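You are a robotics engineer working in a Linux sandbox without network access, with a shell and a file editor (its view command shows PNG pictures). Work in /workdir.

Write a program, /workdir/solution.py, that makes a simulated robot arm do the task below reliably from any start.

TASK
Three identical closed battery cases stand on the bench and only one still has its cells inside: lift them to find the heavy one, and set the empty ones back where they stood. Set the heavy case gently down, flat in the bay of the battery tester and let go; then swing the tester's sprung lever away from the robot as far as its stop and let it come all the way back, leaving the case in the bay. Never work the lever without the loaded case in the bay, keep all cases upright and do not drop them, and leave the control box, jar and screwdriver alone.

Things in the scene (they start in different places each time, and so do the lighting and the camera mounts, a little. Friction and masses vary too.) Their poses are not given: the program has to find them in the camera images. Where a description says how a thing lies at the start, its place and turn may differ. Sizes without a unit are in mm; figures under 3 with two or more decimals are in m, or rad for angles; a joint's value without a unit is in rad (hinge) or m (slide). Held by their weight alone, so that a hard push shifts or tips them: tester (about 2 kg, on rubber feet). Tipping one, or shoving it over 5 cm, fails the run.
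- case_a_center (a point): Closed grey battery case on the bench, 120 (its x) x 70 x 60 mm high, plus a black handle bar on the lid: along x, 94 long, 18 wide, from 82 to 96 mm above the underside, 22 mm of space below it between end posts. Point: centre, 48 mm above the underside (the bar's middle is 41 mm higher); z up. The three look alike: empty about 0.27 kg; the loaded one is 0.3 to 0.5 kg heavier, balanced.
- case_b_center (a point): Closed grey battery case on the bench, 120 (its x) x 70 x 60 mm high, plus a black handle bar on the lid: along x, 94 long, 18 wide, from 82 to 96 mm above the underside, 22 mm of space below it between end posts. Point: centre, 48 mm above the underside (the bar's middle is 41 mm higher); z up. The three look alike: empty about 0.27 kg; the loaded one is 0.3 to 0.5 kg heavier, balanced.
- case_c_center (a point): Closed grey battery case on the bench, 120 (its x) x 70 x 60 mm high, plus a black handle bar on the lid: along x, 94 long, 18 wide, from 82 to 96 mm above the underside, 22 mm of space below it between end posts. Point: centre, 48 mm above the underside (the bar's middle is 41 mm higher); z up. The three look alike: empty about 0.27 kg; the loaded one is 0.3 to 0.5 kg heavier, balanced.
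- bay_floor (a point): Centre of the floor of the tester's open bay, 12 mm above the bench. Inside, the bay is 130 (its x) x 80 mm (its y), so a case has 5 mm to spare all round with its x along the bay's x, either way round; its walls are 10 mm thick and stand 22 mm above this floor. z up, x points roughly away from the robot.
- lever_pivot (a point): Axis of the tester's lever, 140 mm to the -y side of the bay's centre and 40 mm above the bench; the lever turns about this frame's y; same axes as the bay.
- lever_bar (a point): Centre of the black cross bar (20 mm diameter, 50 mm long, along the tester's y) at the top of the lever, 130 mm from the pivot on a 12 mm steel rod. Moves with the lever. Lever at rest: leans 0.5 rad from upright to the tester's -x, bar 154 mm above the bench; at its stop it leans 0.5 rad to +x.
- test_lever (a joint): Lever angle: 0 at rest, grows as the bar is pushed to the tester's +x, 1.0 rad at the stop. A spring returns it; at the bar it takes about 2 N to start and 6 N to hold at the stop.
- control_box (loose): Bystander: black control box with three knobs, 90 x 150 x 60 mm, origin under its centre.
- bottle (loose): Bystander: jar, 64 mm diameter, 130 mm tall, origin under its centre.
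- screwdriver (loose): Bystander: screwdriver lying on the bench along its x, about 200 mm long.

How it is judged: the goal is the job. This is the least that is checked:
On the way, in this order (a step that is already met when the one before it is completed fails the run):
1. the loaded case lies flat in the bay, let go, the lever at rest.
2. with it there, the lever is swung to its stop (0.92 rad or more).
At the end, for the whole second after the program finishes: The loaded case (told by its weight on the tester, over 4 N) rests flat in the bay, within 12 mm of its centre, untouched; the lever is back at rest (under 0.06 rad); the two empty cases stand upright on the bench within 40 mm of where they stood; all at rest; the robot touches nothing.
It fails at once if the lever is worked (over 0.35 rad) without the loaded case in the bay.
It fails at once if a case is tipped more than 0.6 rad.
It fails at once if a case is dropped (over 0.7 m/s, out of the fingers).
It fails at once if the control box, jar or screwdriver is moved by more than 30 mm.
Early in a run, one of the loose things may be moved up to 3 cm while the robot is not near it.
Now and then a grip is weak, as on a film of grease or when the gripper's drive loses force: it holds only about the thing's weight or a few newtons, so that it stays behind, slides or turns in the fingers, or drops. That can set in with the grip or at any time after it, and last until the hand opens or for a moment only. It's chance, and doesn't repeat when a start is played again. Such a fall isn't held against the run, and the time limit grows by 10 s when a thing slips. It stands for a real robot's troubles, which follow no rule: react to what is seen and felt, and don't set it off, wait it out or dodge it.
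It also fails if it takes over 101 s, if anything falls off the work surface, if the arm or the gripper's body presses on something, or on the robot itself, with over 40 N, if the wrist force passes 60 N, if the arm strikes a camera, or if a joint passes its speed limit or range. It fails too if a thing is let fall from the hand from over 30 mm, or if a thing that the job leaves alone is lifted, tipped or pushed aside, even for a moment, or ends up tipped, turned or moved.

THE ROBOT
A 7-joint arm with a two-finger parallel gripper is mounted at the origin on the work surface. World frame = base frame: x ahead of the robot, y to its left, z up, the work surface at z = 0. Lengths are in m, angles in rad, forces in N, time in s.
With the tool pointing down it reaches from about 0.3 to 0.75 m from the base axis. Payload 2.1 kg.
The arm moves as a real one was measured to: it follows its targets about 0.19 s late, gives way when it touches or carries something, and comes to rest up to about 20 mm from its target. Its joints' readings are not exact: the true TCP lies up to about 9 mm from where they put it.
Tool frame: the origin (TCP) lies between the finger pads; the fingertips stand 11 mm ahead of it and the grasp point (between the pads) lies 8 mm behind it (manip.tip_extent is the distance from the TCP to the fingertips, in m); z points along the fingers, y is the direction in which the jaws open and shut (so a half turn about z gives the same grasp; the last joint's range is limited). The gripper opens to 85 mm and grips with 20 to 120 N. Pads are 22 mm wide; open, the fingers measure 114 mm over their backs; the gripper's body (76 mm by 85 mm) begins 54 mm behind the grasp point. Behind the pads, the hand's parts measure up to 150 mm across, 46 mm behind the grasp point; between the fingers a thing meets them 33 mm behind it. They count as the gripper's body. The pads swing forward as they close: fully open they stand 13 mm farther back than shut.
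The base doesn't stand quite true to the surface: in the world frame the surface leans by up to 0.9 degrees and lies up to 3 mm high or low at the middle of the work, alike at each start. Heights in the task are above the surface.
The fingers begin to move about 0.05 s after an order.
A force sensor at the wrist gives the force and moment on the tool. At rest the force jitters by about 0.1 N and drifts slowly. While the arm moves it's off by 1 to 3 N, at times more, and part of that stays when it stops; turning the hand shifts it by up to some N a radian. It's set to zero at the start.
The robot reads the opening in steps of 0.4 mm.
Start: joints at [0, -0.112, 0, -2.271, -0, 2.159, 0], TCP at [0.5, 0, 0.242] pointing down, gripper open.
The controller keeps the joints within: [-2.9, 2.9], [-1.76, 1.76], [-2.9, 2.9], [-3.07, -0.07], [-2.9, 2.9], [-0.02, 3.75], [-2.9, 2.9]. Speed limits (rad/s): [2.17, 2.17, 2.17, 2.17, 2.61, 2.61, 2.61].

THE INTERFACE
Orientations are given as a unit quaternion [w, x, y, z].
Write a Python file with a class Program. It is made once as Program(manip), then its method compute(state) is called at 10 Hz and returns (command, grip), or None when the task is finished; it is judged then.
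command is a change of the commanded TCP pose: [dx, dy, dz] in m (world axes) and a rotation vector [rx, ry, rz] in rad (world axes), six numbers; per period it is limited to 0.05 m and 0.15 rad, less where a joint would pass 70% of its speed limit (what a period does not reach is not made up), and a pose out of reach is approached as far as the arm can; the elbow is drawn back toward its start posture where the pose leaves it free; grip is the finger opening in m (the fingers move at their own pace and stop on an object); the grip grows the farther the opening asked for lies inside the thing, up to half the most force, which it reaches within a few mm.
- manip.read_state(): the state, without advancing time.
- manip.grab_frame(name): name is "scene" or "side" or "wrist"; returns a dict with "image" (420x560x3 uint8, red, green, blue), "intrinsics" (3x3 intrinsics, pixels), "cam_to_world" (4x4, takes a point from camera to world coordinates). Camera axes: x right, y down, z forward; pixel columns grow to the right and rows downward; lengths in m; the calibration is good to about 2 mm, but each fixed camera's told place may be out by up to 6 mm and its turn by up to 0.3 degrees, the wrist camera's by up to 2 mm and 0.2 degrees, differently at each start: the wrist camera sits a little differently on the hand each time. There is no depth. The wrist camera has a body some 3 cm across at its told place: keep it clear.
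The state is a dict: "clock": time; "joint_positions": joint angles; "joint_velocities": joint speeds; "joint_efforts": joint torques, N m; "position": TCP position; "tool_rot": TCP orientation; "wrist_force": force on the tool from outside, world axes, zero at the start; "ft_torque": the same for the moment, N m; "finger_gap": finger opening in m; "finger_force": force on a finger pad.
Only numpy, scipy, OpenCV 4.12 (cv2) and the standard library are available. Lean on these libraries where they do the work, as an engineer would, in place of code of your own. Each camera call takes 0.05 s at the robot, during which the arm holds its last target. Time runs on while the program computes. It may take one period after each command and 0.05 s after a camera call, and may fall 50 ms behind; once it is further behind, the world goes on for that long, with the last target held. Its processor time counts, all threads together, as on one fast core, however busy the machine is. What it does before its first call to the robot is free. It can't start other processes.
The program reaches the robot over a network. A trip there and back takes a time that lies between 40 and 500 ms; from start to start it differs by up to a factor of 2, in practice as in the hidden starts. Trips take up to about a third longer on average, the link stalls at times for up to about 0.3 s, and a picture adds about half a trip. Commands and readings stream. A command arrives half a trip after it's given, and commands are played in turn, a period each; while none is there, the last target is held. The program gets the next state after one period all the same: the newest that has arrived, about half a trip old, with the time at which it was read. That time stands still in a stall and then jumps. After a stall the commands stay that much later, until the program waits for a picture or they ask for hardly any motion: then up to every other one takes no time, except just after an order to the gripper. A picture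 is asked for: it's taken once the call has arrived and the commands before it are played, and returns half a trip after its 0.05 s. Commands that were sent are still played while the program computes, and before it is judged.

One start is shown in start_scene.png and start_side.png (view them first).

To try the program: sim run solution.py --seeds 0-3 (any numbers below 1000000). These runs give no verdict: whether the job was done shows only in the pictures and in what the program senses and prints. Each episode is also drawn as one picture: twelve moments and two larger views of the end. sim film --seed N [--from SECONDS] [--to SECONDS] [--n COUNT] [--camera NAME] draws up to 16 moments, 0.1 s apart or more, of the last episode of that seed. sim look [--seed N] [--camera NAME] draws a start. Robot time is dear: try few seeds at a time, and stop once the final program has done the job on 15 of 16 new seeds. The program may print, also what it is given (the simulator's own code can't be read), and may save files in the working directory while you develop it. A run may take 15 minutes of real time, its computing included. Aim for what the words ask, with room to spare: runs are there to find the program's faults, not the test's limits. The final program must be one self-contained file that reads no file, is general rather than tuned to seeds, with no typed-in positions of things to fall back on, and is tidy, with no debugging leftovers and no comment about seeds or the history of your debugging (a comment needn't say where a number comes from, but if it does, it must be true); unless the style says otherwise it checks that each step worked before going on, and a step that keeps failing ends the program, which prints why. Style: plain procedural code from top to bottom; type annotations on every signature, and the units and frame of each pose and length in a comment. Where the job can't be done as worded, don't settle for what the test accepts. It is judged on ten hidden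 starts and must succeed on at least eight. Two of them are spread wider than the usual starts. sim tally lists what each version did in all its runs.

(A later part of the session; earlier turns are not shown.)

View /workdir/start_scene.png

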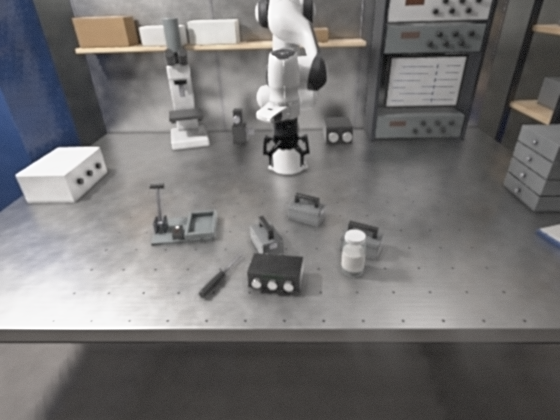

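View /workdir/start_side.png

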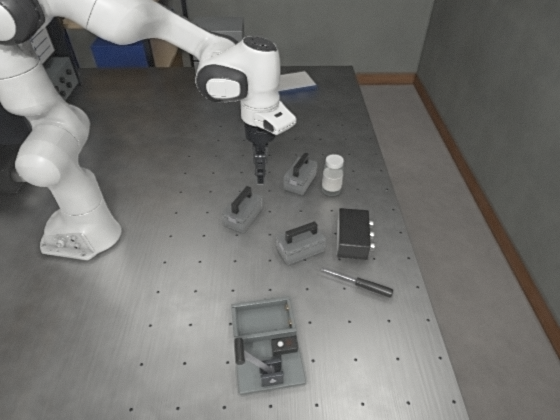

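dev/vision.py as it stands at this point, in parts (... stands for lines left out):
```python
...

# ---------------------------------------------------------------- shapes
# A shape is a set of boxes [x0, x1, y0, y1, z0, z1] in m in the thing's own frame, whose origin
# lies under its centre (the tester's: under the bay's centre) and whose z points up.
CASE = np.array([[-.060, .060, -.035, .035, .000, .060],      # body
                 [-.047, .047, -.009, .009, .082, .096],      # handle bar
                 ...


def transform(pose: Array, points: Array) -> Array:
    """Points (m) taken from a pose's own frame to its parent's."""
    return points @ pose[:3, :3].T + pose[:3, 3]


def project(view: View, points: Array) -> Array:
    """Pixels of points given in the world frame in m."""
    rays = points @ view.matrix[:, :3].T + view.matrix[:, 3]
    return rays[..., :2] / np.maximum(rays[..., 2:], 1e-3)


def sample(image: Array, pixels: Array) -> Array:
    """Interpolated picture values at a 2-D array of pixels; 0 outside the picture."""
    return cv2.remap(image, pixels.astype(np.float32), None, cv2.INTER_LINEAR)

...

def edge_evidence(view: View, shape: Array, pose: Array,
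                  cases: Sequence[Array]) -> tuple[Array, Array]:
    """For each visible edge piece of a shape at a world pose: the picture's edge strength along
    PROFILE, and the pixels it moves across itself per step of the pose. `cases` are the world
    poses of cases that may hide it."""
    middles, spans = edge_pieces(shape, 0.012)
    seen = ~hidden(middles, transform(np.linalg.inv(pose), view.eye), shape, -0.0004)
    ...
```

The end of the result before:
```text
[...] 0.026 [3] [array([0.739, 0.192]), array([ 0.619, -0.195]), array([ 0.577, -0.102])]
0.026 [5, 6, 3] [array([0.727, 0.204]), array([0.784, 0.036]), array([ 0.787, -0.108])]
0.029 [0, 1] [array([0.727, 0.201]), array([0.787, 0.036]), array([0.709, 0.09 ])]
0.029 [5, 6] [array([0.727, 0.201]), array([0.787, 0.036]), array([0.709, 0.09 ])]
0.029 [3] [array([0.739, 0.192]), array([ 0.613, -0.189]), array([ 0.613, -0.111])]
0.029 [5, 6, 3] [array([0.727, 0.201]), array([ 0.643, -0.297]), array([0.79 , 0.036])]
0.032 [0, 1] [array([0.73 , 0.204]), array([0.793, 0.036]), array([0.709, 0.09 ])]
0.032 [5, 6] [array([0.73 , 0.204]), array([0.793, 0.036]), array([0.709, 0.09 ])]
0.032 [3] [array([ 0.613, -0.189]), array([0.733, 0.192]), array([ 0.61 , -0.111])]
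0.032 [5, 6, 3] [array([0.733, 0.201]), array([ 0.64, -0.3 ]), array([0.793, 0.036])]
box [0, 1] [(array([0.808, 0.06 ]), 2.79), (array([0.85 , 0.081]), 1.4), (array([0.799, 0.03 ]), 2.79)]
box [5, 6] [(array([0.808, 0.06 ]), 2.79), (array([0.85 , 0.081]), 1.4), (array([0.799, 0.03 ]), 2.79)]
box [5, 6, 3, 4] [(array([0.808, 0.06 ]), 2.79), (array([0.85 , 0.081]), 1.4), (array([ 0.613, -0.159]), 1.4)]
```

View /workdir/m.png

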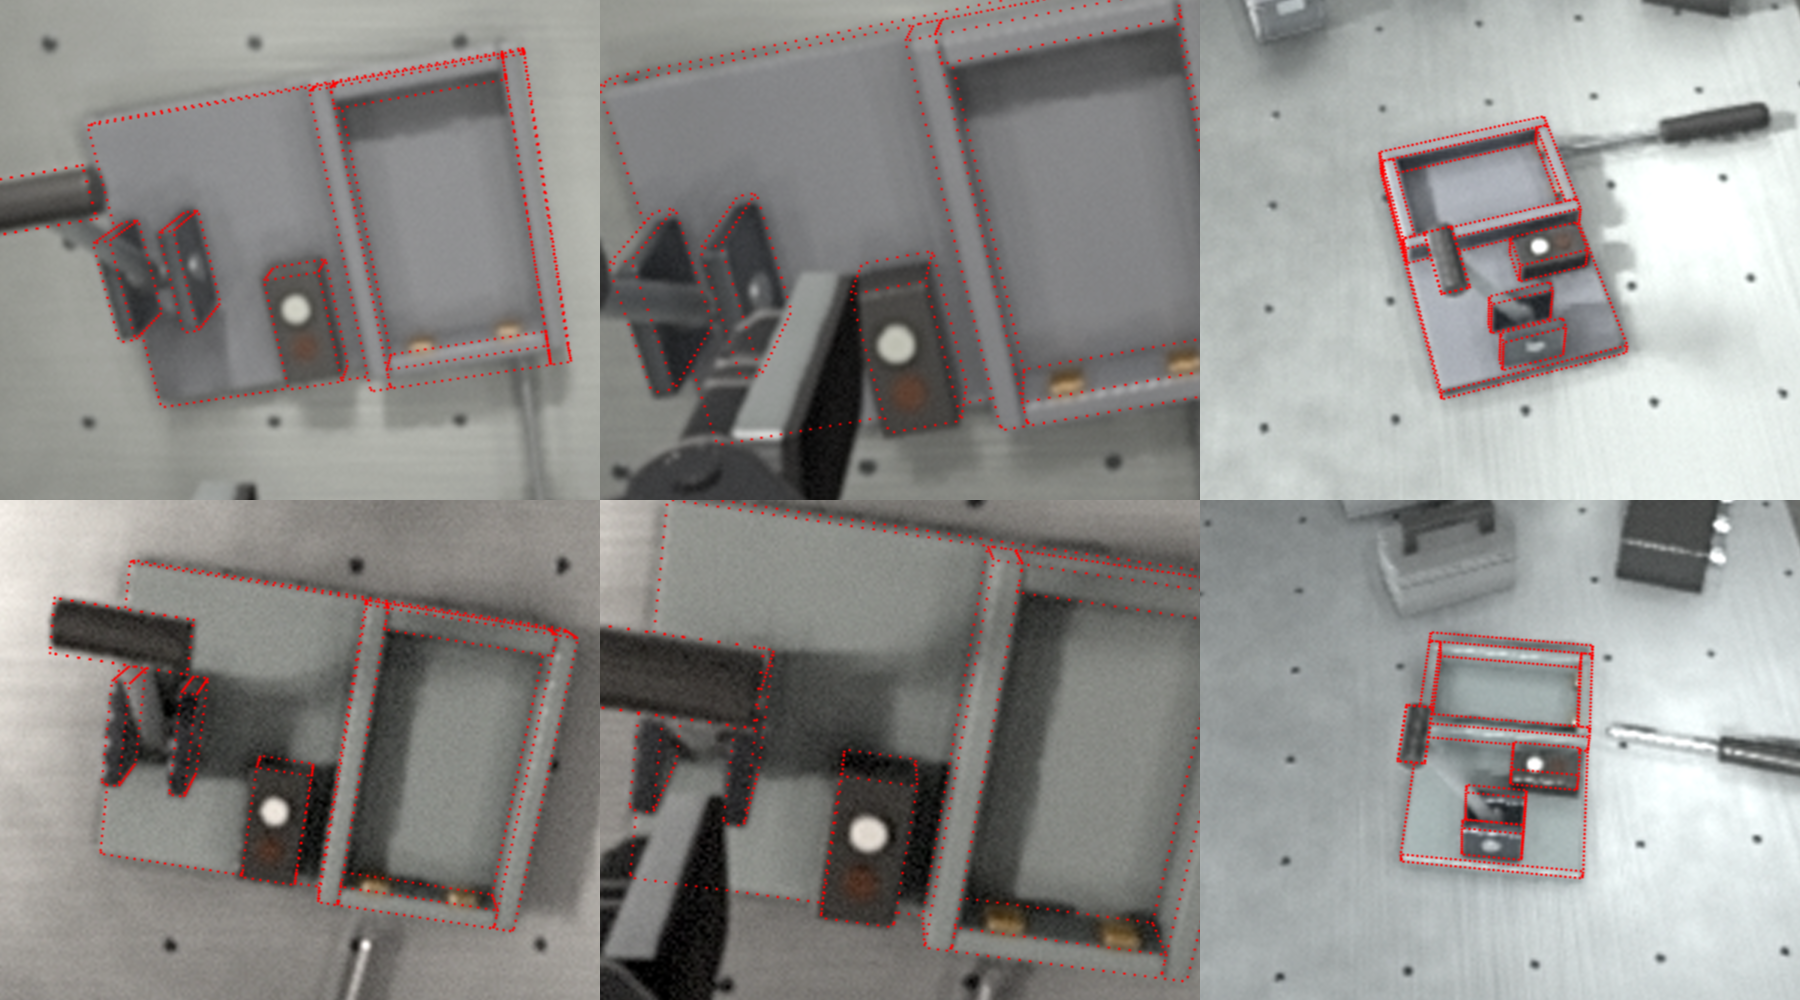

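```bash
cd /workdir; cat > solution.py <<'E'
"""Find the loaded battery case by weight, seat it in the tester's bay and work the tester's lever.

Things are located by laying the edges of box models on the camera pictures. Poses are 4x4
matrices with lengths in m; angles are in rad, forces in N, times in s. "World" is the robot's base
frame as its joint readings give it. Every step that moves the arm is a generator that yields one
command per period and is sent the next state.
"""
from dataclasses import dataclass, field
from typing import Any, Callable, Generator, NamedTuple, Optional, Sequence

import cv2
import numpy as np
from scipy import ndimage
from scipy.spatial.transform import Rotation

Array = np.ndarray
Command = tuple[Array, float]
Step = Generator[Command, dict, Any]

# A shape is a set of boxes [x0, x1, y0, y1, z0, z1] in m in the thing's own frame, whose origin
# lies on the bench under its centre (the tester's: under the bay's centre) and whose z points up.
CASE = np.array([[-.060, .060, -.035, .035, .000, .060],      # body
                 [-.047, .047, -.009, .009, .082, .096],      # handle bar
                 [-.047, -.035, -.009, .009, .060, .082],     # handle posts
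                 [.035, .047, -.009, .009, .060, .082]])
TESTER = np.array([[-.075, .075, -.165, .050, .003, .012],    # base plate
                   [-.075, .075, .040, .050, .012, .034],     # bay walls
                   [-.075, .075, -.050, -.040, .012, .034],
                   [-.075, -.065, -.040, .040, .012, .034],
                   [.065, .075, -.040, .040, .012, .034],
                   [.010, .067, -.090, -.063, .012, .036],    # lamp housing
                   [-.025, .025, -.159, -.152, .012, .055],   # cheeks of the lever's pivot
                   [-.025, .025, -.128, -.121, .012, .055],
                   [-.0723, -.0523, -.165, -.115, .154, .154]])   # lever bar at rest, from above
CONTROL_BOX = np.array([[-.045, .045, -.075, .075, .000, .060]])
JAR = np.array([[-.032, .032, -.032, .032, .000, .130]])
LEVER_SPACE = np.array([[-.075, .075, -.165, -.115, .000, .180]])   # tester frame
BAY_FLOOR, BAY_RIM = 0.012, 0.034                 # heights in the tester frame, m
LEVER_PIVOT = np.array([0.0, -0.140, 0.040])      # tester frame, m
LEVER_LENGTH = 0.130                              # pivot to the bar's centre, m
LEVER_LEAN = 0.5                                  # from upright, at rest and at the stop, rad

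# Tool poses are pointing down: DOWN is the tool's turn in the frame of the thing it works on.
DOWN = np.diag([1.0, -1.0, -1.0, 1.0])
GRASP_HEIGHT = 0.080    # TCP above a case's underside: fingertips 9 mm above the lid, m
HOVER_HEIGHT = 0.195    # TCP above the bench: fingertips clear of the jar and the lever, m
WEIGH_HEIGHT = 0.036    # lift that takes the pads off the handle of a case that stays behind, m
CARRY_HEIGHT = 0.056    # a carried case's underside above the bench, m
OPEN, AJAR, SHUT = 0.085, 0.052, 0.008   # finger openings: to look, to pass a handle, to grip, m
STRADDLE = 0.018        # finger opening that passes the lever's rod and meets its bar, m
HANDLE_GAP = (0.013, 0.023)   # finger openings that mean the handle is held, m
HEAVY = 4.1             # between an empty case (2.6) and the lightest loaded one (5.6), N

# Wrist-camera stations from which to look for the cases: TCP, world frame, m.
SURVEY_STATIONS = [(0.52, 0.15, 0.47), (0.60, 0.28, 0.40), (0.42, 0.28, 0.44), (0.60, 0.0, 0.42),
                   (0.42, -0.05, 0.44)]
BENCH_CENTRE, BENCH_REACH = (0.58, 0.0, 0.0), (0.36, 0.58)   # searched area, world frame, m

# Where the gripper shows in the wrist picture, open and closed on a handle, pixels.
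OPEN_OUTLINE = np.array([[0, 420], [65, 335], [135, 325], [190, 262], [230, 262], [230, 335],
                         [290, 375], [440, 375], [428, 262], [475, 262], [560, 325], [560, 420]])
SHUT_OUTLINE = np.array([[60, 420], [130, 310], [240, 275], [270, 236], [400, 236], [450, 275],
                         [560, 310], [560, 420]])

PERIOD = 0.1                          # s
CELL = 0.003                          # grid of the coarse search, m
PROFILE = np.arange(-20, 20.1, 0.5)   # offsets across an edge, pixels
GOOD_FIT = 0.45                       # least edge score of a thing that is really there
TRIES = 4

# Parts of the pose error [x, y, z, rx, ry, rz] (world axes) that the servo works off.
ALL, LEVEL, TURN = np.ones(6), np.array([1, 1, 0, 1, 1, 1]), np.array([0, 0, 0, 1, 1, 1])
NOTHING = np.zeros(6)


class Failure(Exception):
    """A step that could not be made to work."""


class View(NamedTuple):
    image: Array    # log brightness per colour
    valid: Array    # 1 where the picture is not covered by the gripper
    matrix: Array   # 3x4, world point in m -> pixel
    camera: Array   # camera pose, world frame


class Hold(NamedTuple):
    in_hand: Array   # pose of the held case, tool frame
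    weight: float    # N
    tare: Array      # wrist force with the hand empty, world axes, N


@dataclass
class Arm:
    manip: Any
    state: dict
    sent: Array          # the pose commanded so far, world frame
    trail: list[Array]   # the TCP poses wanted in each period so far, world frame
    forces: list[Array]  # the wrist force in each period so far, world axes, N
    bias: Array = field(default_factory=lambda: np.zeros(6))   # commanded less wanted; m, rad
    mount: Array = field(default_factory=lambda: np.eye(4))    # wrist camera pose, tool frame
    grip: float = OPEN   # m
    lag: int = 4         # periods until a command shows in the state


@dataclass
class Scene:
    tester: Array        # world frame
    cases: list[Array]   # where each was last seen, world frame
    bystanders: list[tuple[Array, Array]]   # shape and world pose


# ------------------------------------------------------------------ poses

def make_pose(position: Sequence[float], yaw: float = 0.0) -> Array:
    """Upright pose from a position in m and a turn about z in rad."""
    pose = np.eye(4)
    pose[:3, :3] = Rotation.from_rotvec([0, 0, yaw]).as_matrix()
    pose[:3, 3] = position
    return pose


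def yaw_of(pose: Array) -> float:
    """Heading of a pose's x axis about its parent's z, rad."""
    return float(np.arctan2(pose[1, 0], pose[0, 0]))


def upright(pose: Array) -> Array:
    """The pose without its tilt."""
    return make_pose(pose[:3, 3], yaw_of(pose))


def tilt_of(pose: Array) -> float:
    """Angle between a pose's z and its parent's, rad."""
    return float(np.arccos(min(1.0, pose[2, 2])))


def shifted(pose: Array, change: Sequence[float]) -> Array:
    """The pose after a change [shift in m, rotation vector in rad] along its parent's axes."""
    result = pose.copy()
    result[:3, :3] = Rotation.from_rotvec(change[3:]).as_matrix() @ pose[:3, :3]
    result[:3, 3] += change[:3]
    return result


def difference(goal: Array, pose: Array) -> Array:
    """The change [shift in m, rotation vector in rad], parent's axes, that takes pose to goal."""
    turn = Rotation.from_matrix(goal[:3, :3] @ pose[:3, :3].T).as_rotvec()
    return np.r_[goal[:3, 3] - pose[:3, 3], turn]


def raised(pose: Array, height: float) -> Array:
    """A world pose moved up by `height` m."""
    return make_pose([0, 0, height]) @ pose


def distance(first: Array, second: Array) -> float:
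    """Level distance between two world poses, m."""
    return float(np.linalg.norm(first[:2, 3] - second[:2, 3]))


def facing(case: Array, yaw: float) -> Array:
    """A case's world pose, or the same half a turn round, whichever heads nearer `yaw` (rad)."""
    return case if np.cos(yaw_of(case) - yaw) >= 0 else case @ make_pose([0, 0, 0], np.pi)


def transform(pose: Array, points: Array) -> Array:
    """Points (m) taken from a pose's own frame to its parent's."""
    return points @ pose[:3, :3].T + pose[:3, 3]


# ------------------------------------------------------------------ vision

def make_view(frame: dict, covered: Optional[Array]) -> View:
    """Prepare a camera frame for edge matching; `covered` outlines pixels to leave out."""
    image = cv2.GaussianBlur(np.log(frame["image"].astype(np.float32) + 12), (0, 0), 0.7)
    valid = np.zeros(image.shape[:2], np.float32)
    valid[3:-3, 3:-3] = 1
    if covered is not None:
        cv2.fillPoly(valid, [covered], 0)
    matrix = frame["intrinsics"] @ np.linalg.inv(frame["cam_to_world"])[:3]
    return View(image, valid, matrix, frame["cam_to_world"])


def project(view: View, points: Array) -> Array:
    """Pixels of points given in the world frame in m."""
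    rays = points @ view.matrix[:, :3].T + view.matrix[:, 3]
    return rays[..., :2] / np.maximum(rays[..., 2:], 1e-3)


def sample(image: Array, pixels: Array) -> Array:
    """Interpolated picture values at a 2-D array of pixels; 0 outside the picture."""
    return cv2.remap(image, pixels.astype(np.float32), None, cv2.INTER_LINEAR)


def edge_pieces(shape: Array, length: float) -> tuple[Array, Array]:
    """Cut a shape's edges in pieces about `length` m long: middles and spans, own frame, m."""
    middles, spans = [], []
    for box in shape.reshape(-1, 3, 2):
        for axis in range(3):
            u, v = (axis + 1) % 3, (axis + 2) % 3
            size = box[axis, 1] - box[axis, 0]
            count = max(1, round(size / length))
            for at_u in box[u]:
                for at_v in box[v]:
                    middle = np.zeros((count, 3))
                    middle[:, axis] = box[axis, 0] + (np.arange(count) + 0.5) * size / count
                    middle[:, u], middle[:, v] = at_u, at_v
                    middles.append(middle)
                    spans.append(np.tile(np.eye(3)[axis] * size / count, (count, 1)))
    return np.vstack(middles), np.vstack(spans)


def hidden(view: View, points: Array, shape: Array, pose: Array, margin: float) -> Array:
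    """Which world points (m) a shape at a world pose, grown by `margin` m, hides in the view."""
    to_shape = np.linalg.inv(pose)
    eye = transform(to_shape, view.camera[:3, 3])
    ray = (transform(to_shape, points) - eye + 1e-9)[:, None]
    low, high = (shape[:, 0::2] - margin - eye) / ray, (shape[:, 1::2] + margin - eye) / ray
    enter, leave = np.minimum(low, high).max(axis=2), np.maximum(low, high).min(axis=2)
    return ((enter < leave) & (enter < 1) & (leave > 0)).any(axis=1)


def edge_evidence(view: View, shape: Array, pose: Array,
                  cases: Sequence[Array]) -> tuple[Array, Array]:
    """For each visible edge piece of a shape at a world pose: the picture's edge strength along
    PROFILE, and the pixels it moves across itself per m or rad of a change of the pose in its own
    frame. `cases` are the world poses of cases that may hide it."""
    middles, spans = edge_pieces(shape, 0.012)
    points = transform(pose, middles)
    centre = project(view, points)
    along = project(view, transform(pose, middles + spans)) - centre
    size = np.linalg.norm(along, axis=1)
    seen = (sample(view.valid, centre[None])[0] > 0.99) & (size > 2)
    seen &= ~hidden(view, points, shape, pose, -0.0004)
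    for case in cases:
        seen &= ~hidden(view, points, CASE, case, 0.003)
    if not seen.any():
        return np.zeros((0, len(PROFILE)), np.float32), np.zeros((0, 6))
    middles, centre, along = middles[seen], centre[seen], along[seen]
    normal = along[:, ::-1] * [1, -1] / size[seen, None]
    line = centre[:, None] + PROFILE[:, None] * normal[:, None]
    strips = [line + part * along[:, None] for part in np.linspace(-0.42, 0.42, 7)]
    shade = np.mean([sample(view.image, strip) for strip in strips], axis=0)
    valid = np.min([sample(view.valid, strip) for strip in strips[::3]], axis=0) > 0.99
    slope = np.linalg.norm(np.gradient(shade, 0.5, axis=1), axis=2) * valid
    strength = np.log1p(slope / 0.02)
    strength -= 0.7 * ndimage.uniform_filter1d(strength, 15, axis=1)
    moved = [project(view, transform(pose @ shifted(np.eye(4), change), middles))
             for change in np.eye(6) * 1e-5]
    return strength, ((np.array(moved) - centre) * normal).sum(axis=2).T / 1e-5


def match(changes: Array, strength: Array, moves: Array) -> Array:
    """Edge score of each trial change (m, rad) of a pose; few visible edges score less."""
    columns = (changes @ moves.T - PROFILE[0]) * 2
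    rows = np.broadcast_to(np.arange(len(strength)), columns.shape)
    return sample(strength, np.stack([columns, rows], axis=-1)).sum(axis=1) / (len(strength) + 10)


def fit(views: Sequence[View], shape: Array, guess: Array, spread: Sequence[float],
        cases: Sequence[Array] = ()) -> tuple[Array, float]:
    """The world pose that lays a shape's edges best on the pictures' edges, and its edge score.
    `spread` is how far off the guess may be in its own frame: x, y, z in m, turns in rad."""
    random = np.random.default_rng(0)
    spread = np.asarray(spread) + 1e-6
    pose, score = guess, 0.0
    for scale in (1.0, 0.3):
        evidence = [edge_evidence(view, shape, pose, cases) for view in views]
        strength, moves = (np.vstack(part) for part in zip(*evidence))
        if len(strength) < 12:
            return guess, 0.0
        so_far = difference(np.linalg.inv(guess) @ pose, np.eye(4))
        changes = np.vstack([np.zeros(6), random.uniform(-scale, scale, (2500, 6)) * spread])
        for pixels in 2.5 * scale * 0.65 ** np.arange(8):
            penalty = 0.02 * (((so_far + changes) / spread) ** 2).sum(axis=1)
            best = changes[np.argsort(penalty - match(changes, strength, moves))[:20]]
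            scatter = np.linalg.inv(moves.T @ moves * 4 / len(moves) / pixels ** 2
                                    + np.diag(16 / spread ** 2))
            trials = random.normal(size=(300, 6)) @ np.linalg.cholesky(scatter).T
            changes = np.vstack([best, np.repeat(best, 15, axis=0) + trials])
        pose = pose @ shifted(np.eye(4), changes[0])
        score = float(match(changes[:1], strength, moves)[0])
    return pose, score


def plan_edges(views: Sequence[View], corner: Array, cells: Array, height: float) -> Array:
    """The pictures' edges laid on the level plane at `height`, as strength times (cos, sin) of
    twice the normal's angle. Columns run along x from `corner`, rows along y; world frame, m."""
    to_world = np.array([[CELL, 0, corner[0]], [0, CELL, corner[1]], [0, 0, height], [0, 0, 1]])
    total = np.zeros((cells[1], cells[0], 2), np.float32)
    for view in views:
        image, valid = (cv2.warpPerspective(layer, view.matrix @ to_world, cells.tolist(),
                                            flags=cv2.INTER_LINEAR | cv2.WARP_INVERSE_MAP)
                        for layer in (view.image, view.valid))
        valid = cv2.erode(valid, np.ones((3, 3))) > 0.99
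        dx, dy = (cv2.Sobel(image, -1, *order, scale=1 / 8) for order in ((1, 0), (0, 1)))
        power = (dx * dx + dy * dy).sum(axis=2)
        edges = np.stack([(dx * dx - dy * dy).sum(axis=2), (2 * dx * dy).sum(axis=2)], axis=-1)
        total += edges * (valid / (power + 0.04 ** 2))[..., None]
    return total


def top_outline(shape: Array) -> tuple[Array, Array]:
    """Points round a shape's top faces (own frame, m) and the angles of the normals there, rad."""
    points, angles = [], []
    for box in shape:
        middles, spans = edge_pieces(box, CELL / 2)
        top = middles[:, 2] == box[5]
        points.append(middles[top])
        angles.append(np.where(spans[top, 0] > 0, np.pi / 2, 0))
    return np.vstack(points), np.concatenate(angles)


def search(views: Sequence[View], outline: tuple[Array, Array], centre: Sequence[float],
           reach: Sequence[float], yaws: Array, count: int) -> list[Array]:
    """The `count` likeliest upright world poses of an outline, on the level of `centre` (world
    frame, m), within `reach` (x, y in m) of it and at one of `yaws` (rad)."""
    points, angles = outline
    pad = int(np.linalg.norm(points[:, :2], axis=1).max() / CELL) + 2
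    half = np.ceil(np.asarray(reach) / CELL).astype(int)
    corner = np.asarray(centre[:2]) - (half + pad) * CELL
    scores = np.zeros((len(yaws), 2 * half[1] + 1, 2 * half[0] + 1), np.float32)
    for height in np.unique(points[:, 2]):
        edges = plan_edges(views, corner, 2 * (half + pad) + 1, centre[2] + height)
        level = points[:, 2] == height
        for score, yaw in zip(scores, yaws):
            at = np.rint(transform(make_pose([0, 0, 0], yaw), points[level]) / CELL).astype(int)
            twice = 2 * (angles[level] + yaw)
            template = np.zeros((2 * pad + 1, 2 * pad + 1, 2), np.float32)
            np.add.at(template, (at[:, 1] + pad, at[:, 0] + pad), np.c_[np.cos(twice), np.sin(twice)])
            score += cv2.matchTemplate(edges, template, cv2.TM_CCORR)
    best = scores.max(axis=0)
    rows, columns = np.nonzero(best == ndimage.maximum_filter(best, 9))
    order = np.argsort(-best[rows, columns])[:count]
    return [make_pose([centre[0] + (column - half[0]) * CELL, centre[1] + (row - half[1]) * CELL,
                       centre[2]], yaws[scores[:, row, column].argmax()])
            for row, column in zip(rows[order], columns[order])]


def handle_contrast(view: View, case: Array) -> float:
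    """How much darker (log brightness) the handle of a case at a world pose is than its lid."""
    shades = []
    for sides, height in (((-0.004, 0.004), CASE[1, 5]), ((-0.028, -0.02, 0.02, 0.028), CASE[0, 5])):
        points = transform(case, np.array([[x, y, height] for x in np.linspace(-0.04, 0.04, 9)
                                           for y in sides]))
        pixels = project(view, points)[None]
        seen = (sample(view.valid, pixels)[0] > 0.99) & ~hidden(view, points, CASE, case, -0.0004)
        if seen.sum() < 5:
            return 0.0
        shades.append(np.percentile(sample(view.image, pixels)[0, seen].mean(axis=1), 70))
    return float(shades[1] - shades[0])


def best_cases(view: View, guesses: Sequence[Array],
               spread: Sequence[float]) -> list[tuple[Array, float]]:
    """Fit a case at each guessed world pose: the convincing fits and their scores, best first."""
    fits = [fit([view], CASE, guess, spread) for guess in guesses]
    fits = [(pose, score * min(1.0, handle_contrast(view, pose) / 0.15)) for pose, score in fits]
    return sorted((item for item in fits if item[1] > GOOD_FIT), key=lambda item: -item[1])


def refit_tester(view: View, guess: Array, cases: Sequence[Array]) -> tuple[Array, float]:
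    """The tester's world pose near a guess, and its edge score; `cases` (world) may hide it."""
    guesses = search([view], top_outline(TESTER[:6]), guess[:3, 3], (0.04, 0.04),
                     yaw_of(guess) + np.arange(-0.2, 0.21, 0.04), 2)
    fits = [fit([view], TESTER, pose, (0.007, 0.007, 0.010, 0.015, 0.015, 0.04), cases)
            for pose in [upright(guess), *guesses]]
    return max(fits, key=lambda item: item[1])


# ------------------------------------------------------------------ motion

def tcp(arm: Arm) -> Array:
    """The measured TCP pose, world frame."""
    return state_pose(arm.state)


def state_pose(state: dict) -> Array:
    """The TCP pose in a state, world frame."""
    pose = make_pose(state["position"])
    pose[:3, :3] = Rotation.from_quat(state["tool_rot"], scalar_first=True).as_matrix()
    return pose


def force(arm: Arm, periods: int) -> Array:
    """Mean wrist force over the last periods, world axes, N."""
    return np.mean(arm.forces[-periods:], axis=0)


def has_handle(arm: Arm) -> bool:
    """Whether the fingers stand as far apart as a handle is wide."""
    return HANDLE_GAP[0] < arm.state["finger_gap"] < HANDLE_GAP[1]


def tick(arm: Arm, wanted: Array, servo: Array) -> Step:
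    """One period towards a wanted TCP pose (world frame). The `servo` parts of the arm's error
    against the pose wanted `lag` periods ago are integrated into the command."""
    error = difference(arm.trail[-min(arm.lag, len(arm.trail))], tcp(arm))
    limit = np.repeat([0.035, 0.07], 3)   # m, rad
    arm.bias = np.clip(arm.bias + 0.7 / arm.lag * servo * error, -limit, limit)
    target = shifted(wanted, arm.bias)
    command = difference(target, arm.sent)
    arm.sent = target
    arm.trail.append(wanted)
    arm.state = yield command, arm.grip
    arm.forces.append(np.array(arm.state["wrist_force"]))


def wait(arm: Arm, periods: int, servo: Array = NOTHING) -> Step:
    """Keep the wanted pose for some periods."""
    for _ in range(periods):
        yield from tick(arm, arm.trail[-1], servo)


def follow(arm: Arm, path: Callable[[float], Array], speed: float, servo: Array,
           stop: Optional[Callable[[], bool]] = None) -> Step:
    """Run smoothly along a path (0..1 -> TCP pose, world frame) at a mean `speed` in m/s.
    Returns False if `stop` cut it short."""
    poses = [path(part) for part in np.linspace(0, 1, 9)]
    changes = np.array([difference(after, before) for before, after in zip(poses, poses[1:])])
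    length = np.linalg.norm(changes[:, :3], axis=1).sum()
    turn = np.linalg.norm(changes[:, 3:], axis=1).sum()
    duration = max(length / speed, turn / 0.75, np.sqrt(6 * length / 1.2))
    for part in np.linspace(0, 1, int(duration / PERIOD) + 2)[1:]:
        if stop is not None and stop():
            return False
        yield from tick(arm, path(part * part * (3 - 2 * part)), servo)
    return True


def glide(arm: Arm, goal: Array, speed: float, servo: Array,
          stop: Optional[Callable[[], bool]] = None) -> Step:
    """Run straight to a TCP pose (world frame) at a mean `speed` in m/s; as `follow`."""
    start = arm.trail[-1]
    change = difference(goal, start)
    return (yield from follow(arm, lambda part: shifted(start, part * change), speed, servo, stop))


def settle(arm: Arm, tolerance: float, patience: float) -> Step:
    """Servo until the TCP rests within `tolerance` m of the wanted pose, for at most `patience`
    s. Returns whether it got there."""
    yield from wait(arm, arm.lag - 1, TURN)
    for _ in range(round(patience / PERIOD)):
        before = tcp(arm)
        yield from wait(arm, 1, ALL)
        error = np.abs(difference(arm.trail[-1], tcp(arm)))
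        moved = np.linalg.norm(difference(tcp(arm), before)[:3])
        if max(error[:3].max(), 0.06 * error[3:].max(), 2 * moved) < tolerance:
            return True
    return False


def look(arm: Arm) -> View:
    """Take a wrist picture."""
    frame = arm.manip.grab_frame("wrist")
    arm.state = arm.manip.read_state()
    return make_view(frame, OPEN_OUTLINE if arm.grip == OPEN else SHUT_OUTLINE)


def look_from(arm: Arm, pose: Array) -> Step:
    """Take the empty hand to a TCP pose (world frame) and return the wrist picture from there."""
    arm.grip = OPEN
    yield from glide(arm, pose, 0.25, NOTHING)
    yield from wait(arm, 4)
    return look(arm)


def above(pose: Array, height: float) -> Array:
    """The world TCP pose that points down, `height` m over a thing's world pose."""
    return raised(upright(pose), height) @ DOWN


def back_off(arm: Arm, bench: float) -> Step:
    """Open the fingers and rise to hovering height over a bench at world height `bench` m."""
    arm.grip = AJAR
    for _ in range(arm.lag + 15):
        yield from wait(arm, 1)
        if arm.state["finger_gap"] > AJAR - 0.012:
            break
    else:
        raise Failure("the fingers do not open")
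    here = arm.trail[-1]
    yield from glide(arm, raised(here, max(0.0, bench + HOVER_HEIGHT - here[2, 3])), 0.15, NOTHING)


# ------------------------------------------------------------------ finding things

def look_at_tester(arm: Arm, guess: Array, cases: Sequence[Array]) -> Step:
    """Look at the tester from close above its guessed world pose: the view, its pose and score."""
    view = yield from look_from(arm, above(guess @ make_pose([0.02, -0.04, 0]), 0.28))
    return (view, *refit_tester(view, guess, cases))


def find_cases(arm: Arm, tester: Array) -> Step:
    """Look from one station after another until three cases are found: their world poses."""
    found: list[tuple[Array, float]] = []
    for station in SURVEY_STATIONS:
        view = yield from look_from(arm, make_pose(station) @ DOWN)
        guesses = search([view], top_outline(CASE[:2]), (station[0] + 0.03, station[1], 0.0),
                         (0.27, 0.36), np.arange(0, np.pi, 0.1), 14)
        guesses = [pose for pose in guesses if distance(pose, tester) > 0.07][:10]
        found += best_cases(view, guesses, (0.007, 0.007, 0.012, 0, 0, 0.08))
        cases: list[Array] = []
        for pose, _ in sorted(found, key=lambda item: -item[1]):
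            if all(distance(pose, other) > 0.075 for other in cases):
                cases.append(pose)
        if len(cases) >= 3:
            return cases[:3]
    raise Failure("fewer than three cases are to be seen")


def survey(arm: Arm) -> Step:
    """Time the link and find everything on the bench: returns the Scene."""
    frames, clocks = [], []
    for name in ("wrist", "scene", "side"):
        frames.append(arm.manip.grab_frame(name))
        clocks.append(arm.manip.read_state()["clock"])
    trip = (np.diff(clocks).min() - 0.05) / 1.5   # a picture takes 0.05 s and one and a half trips
    arm.lag = round((0.3 + trip) / PERIOD)
    arm.mount = np.linalg.inv(tcp(arm)) @ frames[0]["cam_to_world"]
    fixed = [make_view(frame, None) for frame in frames[1:]]

    around = np.linspace(0, 2 * np.pi, 100, endpoint=False)
    lid = np.c_[0.029 * np.cos(around), 0.029 * np.sin(around), np.full(100, JAR[0, 5])]
    jar = search(fixed, (lid, around), BENCH_CENTRE, BENCH_REACH, np.zeros(1), 1)[0]
    box = search(fixed, top_outline(CONTROL_BOX), BENCH_CENTRE, BENCH_REACH,
                 np.arange(0, np.pi, 0.2), 1)[0]
    guesses = search(fixed, top_outline(TESTER[:5]), BENCH_CENTRE, BENCH_REACH,
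                     np.arange(-0.8, 0.81, 0.08), 5)
    fits = [[fit([view], TESTER, guess, (0.012, 0.012, 0, 0, 0, 0.07)) for view in fixed]
            for guess in guesses]
    fits.sort(key=lambda pair: -sum(score for _, score in pair))
    for pair in fits[:3]:
        _, tester, score = yield from look_at_tester(arm, max(pair, key=lambda item: item[1])[0], ())
        if score > GOOD_FIT:
            cases = yield from find_cases(arm, tester)
            return Scene(tester, cases, [(JAR, jar), (CONTROL_BOX, box)])
    raise Failure("the tester is not to be seen")


def locate_case(arm: Arm, scene: Scene, index: int) -> Step:
    """Look at a case from close above, bring its world pose up to date and return that."""
    others = scene.cases[:index] + scene.cases[index + 1:]
    for attempt in range(TRIES):
        guess = facing(upright(scene.cases[index]), yaw_of(scene.tester))
        view = yield from look_from(arm, above(guess, HOVER_HEIGHT + 0.05 * min(attempt, 2)))
        turns = np.arange(-0.6, 0.61, 0.1) if attempt == 0 else np.arange(0, np.pi, 0.1)
        guesses = search([view], top_outline(CASE[:2]), guess[:3, 3], [0.05 * (1 + attempt)] * 2,
                         yaw_of(guess) + turns, 2 + 2 * attempt)
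        guesses = [pose for pose in [guess, *guesses]
                   if all(distance(pose, other) > 0.06 for other in others)]
        fits = best_cases(view, guesses, (0.008, 0.008, 0.014, 0.02, 0.02, 0.08))
        if fits:
            scene.cases[index] = facing(fits[0][0], yaw_of(guess))
            if distance(scene.cases[index], guess) < 0.04:
                return scene.cases[index]
    raise Failure("a case is not to be found standing where it was")


# ------------------------------------------------------------------ handling cases

def case_in_hand(arm: Arm, view: View) -> Optional[Array]:
    """Pose of the held case in the tool frame; None if it has slid or turned out of the grip."""
    tool = view.camera @ np.linalg.inv(arm.mount)
    grasp = np.linalg.inv(raised(DOWN, GRASP_HEIGHT))
    guesses = [tool @ grasp @ make_pose([0, 0, -slide]) for slide in (0.0, 0.012)]
    fits = [fit([view], CASE, guess, (0.008, 0.004, 0.008, 0.01, 0.05, 0.015)) for guess in guesses]
    case, score = max(fits, key=lambda item: item[1])
    offset = np.linalg.inv(tool @ grasp) @ case
    if not has_handle(arm) or score < GOOD_FIT or offset[2, 3] < -0.012 or tilt_of(offset) > 0.12:
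        return None
    return grasp @ upright(offset)


def set_down(arm: Arm, hold: Hold, seat: Array) -> Step:
    """Lower the held case slowly towards a seat (the case's world pose) until it is borne.
    Returns how far above the seat it stands then, m; None if it left the fingers."""
    goal = seat @ np.linalg.inv(hold.in_hand)
    while has_handle(arm):
        height = tcp(arm)[2, 3] - goal[2, 3]
        borne = force(arm, 2)[2] - hold.tare[2] + hold.weight
        if borne > max(0.8 * hold.weight, 3.0):
            yield from wait(arm, arm.lag)
            if force(arm, 2)[2] - hold.tare[2] > -0.3 * hold.weight:
                return tcp(arm)[2, 3] - goal[2, 3]
        if arm.trail[-1][2, 3] < goal[2, 3] - 0.035:
            raise Failure("nothing bears the case where it is to stand")
        yield from tick(arm, raised(arm.trail[-1], -0.008 / arm.lag), LEVEL if height > 0.004 else NOTHING)
    return None


def lift_case(arm: Arm, scene: Scene, index: int) -> Step:
    """Grip a case by its handle, lift it clear and weigh it: returns the Hold."""
    for _ in range(TRIES):
        case = yield from locate_case(arm, scene, index)
        case = upright(case)
        grasp = case @ raised(DOWN, GRASP_HEIGHT)
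        arm.grip = AJAR
        free = force(arm, 3)

        def bumped() -> bool:
            return bool(np.linalg.norm(force(arm, 1) - free) > 8)

        yield from glide(arm, raised(grasp, 0.06), 0.15, NOTHING)
        if (yield from glide(arm, grasp, 0.06, LEVEL, bumped)):
            yield from settle(arm, 0.0025, 1.5)
        if bumped():
            print("The fingers met something on the way down; trying again.")
            yield from back_off(arm, case[2, 3])
            continue
        yield from wait(arm, 2)
        tare = force(arm, 3)
        arm.grip = SHUT
        for _ in range(arm.lag + 15):
            yield from wait(arm, 1)
            if arm.state["finger_gap"] < HANDLE_GAP[1]:
                break
        yield from wait(arm, 2)
        if has_handle(arm):
            yield from glide(arm, raised(grasp, WEIGH_HEIGHT) @ np.eye(4), 0.05, LEVEL)
            yield from settle(arm, 0.006, 1.5)
            in_hand = case_in_hand(arm, look(arm))
            yield from wait(arm, 4)
            weight = float(tare[2] - force(arm, 4)[2])
            if in_hand is not None and has_handle(arm) and weight > 1.5:
                return Hold(in_hand, weight, tare)
            if has_handle(arm):
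                yield from set_down(arm, Hold(np.linalg.inv(grasp) @ case, weight, tare), case)
        print("The grip did not hold; trying again.")
        yield from back_off(arm, case[2, 3])
    raise Failure("a case will not stay in the fingers")


def clearance(positions: Array, yaws: Array, shape: Array, pose: Array) -> Array:
    """Level gap (m) between a case at each of the world positions (m) and yaws (rad) and the
    first box of a shape at a world pose."""
    rim = edge_pieces(CASE[:1], 0.014)[0]
    rim = rim[rim[:, 2] == 0] @ [1, 1j, 0]
    points = (positions @ [1, 1j])[..., None] + np.exp(1j * yaws)[..., None] * rim
    points = (points - pose[:2, 3] @ [1, 1j]) * np.exp(-1j * yaw_of(pose))
    x0, x1, y0, y1 = shape[0, :4]
    out_x = np.maximum(np.maximum(x0 - points.real, points.real - x1), 0)
    out_y = np.maximum(np.maximum(y0 - points.imag, points.imag - y1), 0)
    return np.hypot(out_x, out_y).min(axis=-1)


def plan_carry(start: Array, goal: Array,
               obstacles: Sequence[tuple[Array, Array]]) -> tuple[Callable[[float], Array], float]:
    """A path (0..1 -> world pose) for a case between two world poses, and the height (m) to add to
    it. It bends round the obstacles (shape, world pose) so that a case that slips has not far to
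    fall, and goes over them only when there is no way round."""
    turn = difference(goal, start)[5]
    middle = (start[:2, 3] + goal[:2, 3]) / 2
    bends = np.mgrid[-0.3:0.31:0.05, -0.3:0.31:0.05].reshape(2, -1).T

    def course(part: Array, bend: Array, lateness: float) -> tuple[Array, Array]:
        weights = np.stack([(1 - part) ** 2, 2 * part * (1 - part), part ** 2], axis=-1)
        return (weights @ np.array([start[:2, 3], middle + bend, goal[:2, 3]]),
                yaw_of(start) + turn * part ** lateness)

    def in_the_way(bend: Array, lateness: float) -> list[float]:
        positions, yaws = course(np.linspace(0, 1, 24), bend, lateness)
        gaps = [(clearance(positions, yaws, shape, pose), shape[:, 5].max()) for shape, pose in obstacles]
        return [top for gap, top in gaps
                if gap.min() < np.clip(min(gap[0], gap[-1]) - 0.003, 0.012, 0.025)]

    def path(bend: Array, lateness: float) -> Callable[[float], Array]:
        def pose_at(part: float) -> Array:
            position, yaw = course(np.array(part), bend, lateness)
            return make_pose([*position, start[2, 3] + part * (goal[2, 3] - start[2, 3])], float(yaw))
        return pose_at

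    for bend in bends[np.argsort(np.linalg.norm(bends, axis=1))]:
        radii = np.linalg.norm(course(np.linspace(0, 1, 24), bend, 1)[0], axis=1)
        if radii.min() < min(0.36, radii[0], radii[-1]) or radii.max() > max(0.72, radii[0], radii[-1]):
            continue
        for lateness in (1, 2):
            if not in_the_way(bend, lateness):
                return path(bend, lateness), 0.0
    return path(np.zeros(2), 1), max(in_the_way(np.zeros(2), 1), default=0.0) + 0.03 - CARRY_HEIGHT


def carry(arm: Arm, scene: Scene, index: int, hold: Hold, place: Array) -> Step:
    """Carry the held case to CARRY_HEIGHT over a place on the bench (world pose). Returns
    whether it is still held."""
    to_tool = np.linalg.inv(hold.in_hand)
    here = upright(arm.trail[-1] @ hold.in_hand)
    goal = raised(facing(upright(place), yaw_of(scene.tester)), CARRY_HEIGHT)
    start = raised(here, max(0.0, scene.cases[index][2, 3] + CARRY_HEIGHT - here[2, 3]))
    obstacles = [(CASE, case) for number, case in enumerate(scene.cases) if number != index]
    path, extra = plan_carry(start, goal, obstacles + scene.bystanders + [(LEVER_SPACE, scene.tester)])

    def lost() -> bool:
        return not has_handle(arm)

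    yield from glide(arm, raised(start, extra) @ to_tool, 0.1, LEVEL, lost)
    yield from wait(arm, 2)
    yield from follow(arm, lambda part: raised(path(part), extra) @ to_tool, 0.14, TURN, lost)
    if extra > 0 and not lost():
        yield from wait(arm, 2)
        yield from glide(arm, goal @ to_tool, 0.1, LEVEL, lost)
    scene.cases[index] = make_pose([*(tcp(arm) @ hold.in_hand)[:2, 3], place[2, 3]],
                                   yaw_of(tcp(arm)))
    return not lost()


def put_back(arm: Arm, scene: Scene, index: int, hold: Hold, home: Array) -> Step:
    """Set the held case back on its home (world pose) and see that it stands there."""
    for _ in range(TRIES):
        near = distance(scene.cases[index], home) < 0.015
        if near or (yield from carry(arm, scene, index, hold, home)):
            seat = upright(scene.cases[index])
            low = raised(seat, 0.010) @ np.linalg.inv(hold.in_hand)
            yield from glide(arm, low, 0.05, LEVEL)
            yield from set_down(arm, hold, seat)
        yield from back_off(arm, home[2, 3])
        case = yield from locate_case(arm, scene, index)
        if distance(case, home) < 0.02 and tilt_of(case) < 0.15:
            return
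        hold = yield from lift_case(arm, scene, index)
    raise Failure("an empty case cannot be set back")


def find_loaded_case(arm: Arm, scene: Scene) -> Step:
    """Weigh one case after another, setting empty ones back: the loaded one's index and Hold."""
    for index in sorted(range(3), key=lambda number: distance(scene.cases[number], scene.tester)):
        hold = yield from lift_case(arm, scene, index)
        print(f"Case {index + 1} weighs {hold.weight:.1f} N.")
        if hold.weight > HEAVY:
            return index, hold
        yield from put_back(arm, scene, index, hold, scene.cases[index])
    raise Failure("none of the cases weighs as much as a loaded one")


def lower_into_bay(arm: Arm, scene: Scene, index: int, hold: Hold) -> Step:
    """Line the case held over the bay up with it by sight and lower it until it is borne."""
    for _ in range(TRIES):
        yield from settle(arm, 0.004, 1.0)
        view = look(arm)
        in_hand = case_in_hand(arm, view)
        if not has_handle(arm):
            return
        if in_hand is not None:
            hold = hold._replace(in_hand=in_hand)
        held = view.camera @ np.linalg.inv(arm.mount) @ hold.in_hand
        tester, score = refit_tester(view, scene.tester, [held])
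        moved = score > GOOD_FIT and distance(tester, scene.tester) > 0.008
        if score > GOOD_FIT:
            scene.tester = tester
        seat = upright(scene.tester @ make_pose([0, 0, BAY_FLOOR]))
        scene.cases[index] = seat
        to_tool = np.linalg.inv(hold.in_hand)
        hover = raised(seat, CARRY_HEIGHT - BAY_FLOOR) @ to_tool
        if moved:
            yield from glide(arm, hover, 0.08, TURN)
            continue
        yield from glide(arm, raised(seat, BAY_RIM - BAY_FLOOR + 0.008) @ to_tool, 0.04, LEVEL)
        yield from settle(arm, 0.001, 3.0)
        height = yield from set_down(arm, hold, seat)
        if height is None or height < 0.011:
            return
        print("The case caught on the bay's wall; trying again.")
        yield from glide(arm, hover, 0.05, NOTHING)
    raise Failure("the case does not go into the bay")


def sits_in_bay(case: Array, tester: Array) -> bool:
    """Whether a case lies flat on the bay's floor; both are world poses."""
    offset = np.linalg.inv(tester) @ facing(case, yaw_of(tester))
    return bool(np.abs(offset[:2, 3]).max() < 0.009 and abs(offset[2, 3] - BAY_FLOOR) < 0.009
                and tilt_of(offset) < 0.1 and abs(yaw_of(offset)) < 0.12)


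def load_bay(arm: Arm, scene: Scene, index: int, hold: Hold) -> Step:
    """Set the held case in the bay, let go and see that it sits there."""
    for _ in range(TRIES):
        if (yield from carry(arm, scene, index, hold, scene.tester)):
            yield from lower_into_bay(arm, scene, index, hold)
        yield from back_off(arm, scene.tester[2, 3])
        case = yield from locate_case(arm, scene, index)
        if sits_in_bay(case, scene.tester):
            return
        print("The loaded case is not in the bay; fetching it again.")
        hold = yield from lift_case(arm, scene, index)
        if hold.weight < HEAVY:
            raise Failure("the case picked up again is not the loaded one")
    raise Failure("the loaded case does not end up in the bay")


# ------------------------------------------------------------------ the lever

def pushing_pose(tester: Array, angle: float) -> Array:
    """World TCP pose at which the fingers' edges touch the lever's bar at a lever angle (rad)."""
    lean = angle - LEVER_LEAN
    bar = LEVER_PIVOT + LEVER_LENGTH * np.array([np.sin(lean), 0, np.cos(lean)])
    behind = np.array([-0.021, 0, 0])   # the bar's radius and half a pad's width, tester frame, m
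    return make_pose(transform(tester, bar + behind), yaw_of(tester)) @ DOWN


def work_lever(arm: Arm, scene: Scene, index: int) -> Step:
    """Push the lever to its stop, ease it back and see that it is at rest."""
    _, tester, score = yield from look_at_tester(arm, scene.tester, [scene.cases[index]])
    if score < GOOD_FIT:
        raise Failure("the lever is not to be seen")
    forward = upright(tester)[:3, 0]
    ready = pushing_pose(tester, 0) @ make_pose([-0.018, 0, 0])
    arm.grip = STRADDLE
    yield from glide(arm, raised(ready, 0.045), 0.2, NOTHING)
    yield from glide(arm, ready, 0.06, LEVEL)
    yield from settle(arm, 0.003, 1.5)
    tare = force(arm, 2)

    def push() -> float:
        return float((tare - force(arm, 2)) @ forward)

    yield from follow(arm, lambda part: pushing_pose(tester, part * 1.05 - 0.15), 0.05,
                      np.array([0, 1, 1, 1, 1, 1]), lambda: push() > 10)
    yield from wait(arm, arm.lag)
    for _ in range(40):
        if push() > 9.5:
            break
        yield from tick(arm, shifted(arm.trail[-1], np.r_[forward * 0.001, 0, 0, -0.0003][[0, 1, 5, 3, 3, 3]]), NOTHING)
    yield from wait(arm, arm.lag)
    yield from glide(arm, pushing_pose(tester, 0.9), 0.05, NOTHING)
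    yield from follow(arm, lambda part: pushing_pose(tester, 0.9 - part * 1.1), 0.06, NOTHING)
    yield from wait(arm, arm.lag)
    yield from glide(arm, raised(arm.trail[-1], 0.06), 0.15, NOTHING)
    view, tester, score = yield from look_at_tester(arm, tester, [scene.cases[index]])


# ------------------------------------------------------------------ the job

def do_job(manip: Any) -> Step:
    """The whole task, from top to bottom."""
    state = manip.read_state()
    start = state_pose(state)
    arm = Arm(manip, state, start, [start], [np.array(state["wrist_force"])])
    try:
        scene = yield from survey(arm)
        index, hold = yield from find_loaded_case(arm, scene)
        yield from load_bay(arm, scene, index, hold)
        yield from work_lever(arm, scene, index)
        print("Done: the loaded case is in the bay and has been tested.")
    except Failure as failure:
        print(f"Stopped: {failure}.")


class Program:
    def __init__(self, manip: Any) -> None:
        cv2.setNumThreads(1)
        self.job = do_job(manip)
        self.started = False

    def compute(self, state: dict) -> Optional[Command]:
        try:
            command = self.job.send(state if self.started else None)
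        except StopIteration:
            return None
        self.started = True
        return command
E
cat > dev/tail.py <<'E'

# ---- dev logging
import pickle as _pk, time as _t, inspect as _i
np.set_printoptions(precision=4,suppress=True,linewidth=200)
_L={'ticks':[],'frames':[],'fits':[],'ev':[]}; _A=[None]; _M=[None]
def _now(): return round(_M[0].read_state()['clock'],1)
def _pp(p): return f"{p[:3,3]*1000} rp {p[2,1]:.3f} {-p[2,0]:.3f} yaw {yaw_of(p):.3f}" 
_tick=tick
def tick(arm,w,s):
    _A[0]=arm
    yield from _tick(arm,w,s)
    _L['ticks'].append((arm.state,w,arm.bias.copy(),arm.grip))
_fit=fit
def fit(views,shape,guess,spread,cases=()):
    p,s=_fit(views,shape,guess,spread,cases); _L['fits'].append((len(_L['frames'])-1,len(shape),guess,p,s,list(cases))); return p,s
def _wrap(name):
    f=globals()[name]
    def fmt(r):
        if isinstance(r,np.ndarray) and r.shape==(4,4): return _pp(r)
        if isinstance(r,View): return ''
        if isinstance(r,(tuple,list)): return ' | '.join(fmt(x) for x in r)
        if isinstance(r,Scene): return fmt([p for _,p in r.bystanders])
        if callable(r): return fmt(r(.5))
        if isinstance(r,float): return f'{r:.4f}'
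        return str(r)
    if _i.isgeneratorfunction(f):
        def g(*a,**k):
            t=_now(); r=yield from f(*a,**k); _L['ev'].append((t,_now(),name,fmt(r),len(_L['frames'])-1,len(_L['ticks']))); return r
    else:
        def g(*a,**k):
            t=_now(); r=f(*a,**k); _L['ev'].append((t,_now(),name,fmt(r),len(_L['frames'])-1,len(_L['ticks']))); return r
    globals()[name]=g
for _n in 'survey find_cases refit_tester locate_case case_in_hand set_down lift_case plan_carry carry put_back lower_into_bay load_bay work_lever settle best_cases sits_in_bay push_to_stop'.split():
    if _n in globals(): _wrap(_n)
class _Man:
    def __init__(s,m): s.m=m; s.tip_extent=m.tip_extent
    def read_state(s): return s.m.read_state()
    def grab_frame(s,n):
        f=s.m.grab_frame(n); _L['frames'].append((n,f,s.m.read_state())); return f
_P=Program
class Program(_P):
    def __init__(s,m): _M[0]=m; super().__init__(_Man(m)); s.fn=f'/workdir/dev/data/r{_t.time_ns()}.pkl'; print(s.fn); s.f=open(s.fn,'wb'); s.n={k:0 for k in _L}
    def compute(s,st):
        try: return super().compute(st)
        finally:
            _pk.dump({k:v[s.n[k]:] for k,v in _L.items()},s.f); s.f.flush(); s.n={k:len(v) for k,v in _L.items()}
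E
cat > dev/ld.py <<'E'
import pickle,sys,glob,numpy as np
sys.path.insert(0,'/workdir')
np.set_printoptions(precision=4,suppress=True,linewidth=220)
def load(fn):
    if fn.lstrip('-').isdigit() and len(fn)<4: fn=sorted(glob.glob('/workdir/dev/data/r*.pkl'))[int(fn)]
    L={}; f=open(fn,'rb')
    while True:
        try: d=pickle.load(f)
        except EOFError: return L
        for k,v in d.items(): L.setdefault(k,[]).extend(v)
if __name__=='__main__':
    import solution as S
    L=load(sys.argv[1])
    if len(sys.argv)==2:
        for e in L['ev']: print(e[0],e[1],e[2],f'f{e[4]}',e[3])
    else:
        for st,w,b,g in L['ticks']:
            if float(sys.argv[2])<=st['clock']<=float(sys.argv[3]):
                e=S.difference(S.state_pose(st),w)*1000
                print(f"{st['clock']:.1f}",np.round(st['position']*1000,1),'err',np.round(e,1),'bias',np.round(b*1000).astype(int),'F',np.round(st['wrist_force'],1),round(st['finger_gap']*1000,1),round(st['finger_force']))
E
cat > dev/go.sh <<'E'
cd /workdir; cat solution.py dev/tail.py > dev/logged.py; sim run dev/logged.py --seeds $1
E
sh dev/go.sh 2; python3 dev/ld.py -1
```

```text
seed 2: ran (23.25 s, 1.15 s of it while the program computed)
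  peaks (forces smoothed over 0.04 s; joint_speed as a share of its limit): {'wrist_N': 19.66, 'joint_speed': 0.38}
  printed:
    /workdir/dev/data/r1799217665356176652.pkl
    The fingers met something on the way down; trying again.
    The fingers met something on the way down; trying again.
    The fingers met something on the way down; trying again.
    The fingers met something on the way down; trying again.
    Stopped: a case will not stay in the fingers.
seed 2 drawn, picture: /workdir/pics/film_3_2.png
1 run
3.0 3.1 refit_tester f3 [ 621.2684 -168.8452    2.4482] rp 0.007 -0.010 yaw -0.167 | 0.9327
5.6 5.7 best_cases f4 [529.9445 137.9657   0.4267] rp -0.000 0.000 yaw 0.224 | 0.8419 | [580.1541  -2.6699  -2.5573] rp 0.000 0.000 yaw 0.277 | 0.8348 | [422.8033 239.2193  -4.7983] rp -0.000 0.000 yaw 0.587 | 0.7495
3.1 5.7 find_cases f4 [529.9445 137.9657   0.4267] rp -0.000 0.000 yaw 0.224 | [580.1541  -2.6699  -2.5573] rp 0.000 0.000 yaw 0.277 | [422.8033 239.2193  -4.7983] rp -0.000 0.000 yaw 0.587
0.0 5.7 survey f4 [727. 201.   0.] rp 0.000 -0.000 yaw 0.000 | [808.  60.   0.] rp 0.000 -0.000 yaw 2.800
7.5 7.5 best_cases f5 [576.5425   9.0803 -16.0265] rp 0.019 0.010 yaw 0.301 | 0.7659 | [576.8137   7.8454 -12.2803] rp 0.009 0.008 yaw 0.300 | 0.7437
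5.7 7.5 locate_case f5 [576.5425   9.0803 -16.0265] rp 0.019 0.010 yaw 0.301
9.2 11.0 settle f5 False
12.6 12.6 best_cases f6 [584.7191  11.7203 -13.3336] rp 0.020 -0.006 yaw 0.300 | 0.8524 | [577.3177   9.3182 -14.2356] rp 0.018 -0.000 yaw 0.305 | 0.8233
11.9 12.6 locate_case f6 [584.7191  11.7203 -13.3336] rp 0.020 -0.006 yaw 0.300
15.8 15.8 best_cases f7 [579.6588   8.8858 -12.3596] rp 0.018 -0.008 yaw 0.308 | 0.8289 | [579.5957   8.9651 -13.96  ] rp 0.018 -0.005 yaw 0.311 | 0.8255
15.1 15.8 locate_case f7 [579.6588   8.8858 -12.3596] rp 0.018 -0.008 yaw 0.308
18.9 18.9 best_cases f8 [580.8251   6.8421  -9.7432] rp 0.009 0.008 yaw 0.318 | 0.8726 | [580.9641   6.799   -9.7725] rp 0.008 0.007 yaw 0.317 | 0.8684
18.2 19.0 locate_case f8 [580.8251   6.8421  -9.7432] rp 0.009 0.008 yaw 0.318
20.6 21.0 settle f8 True
```

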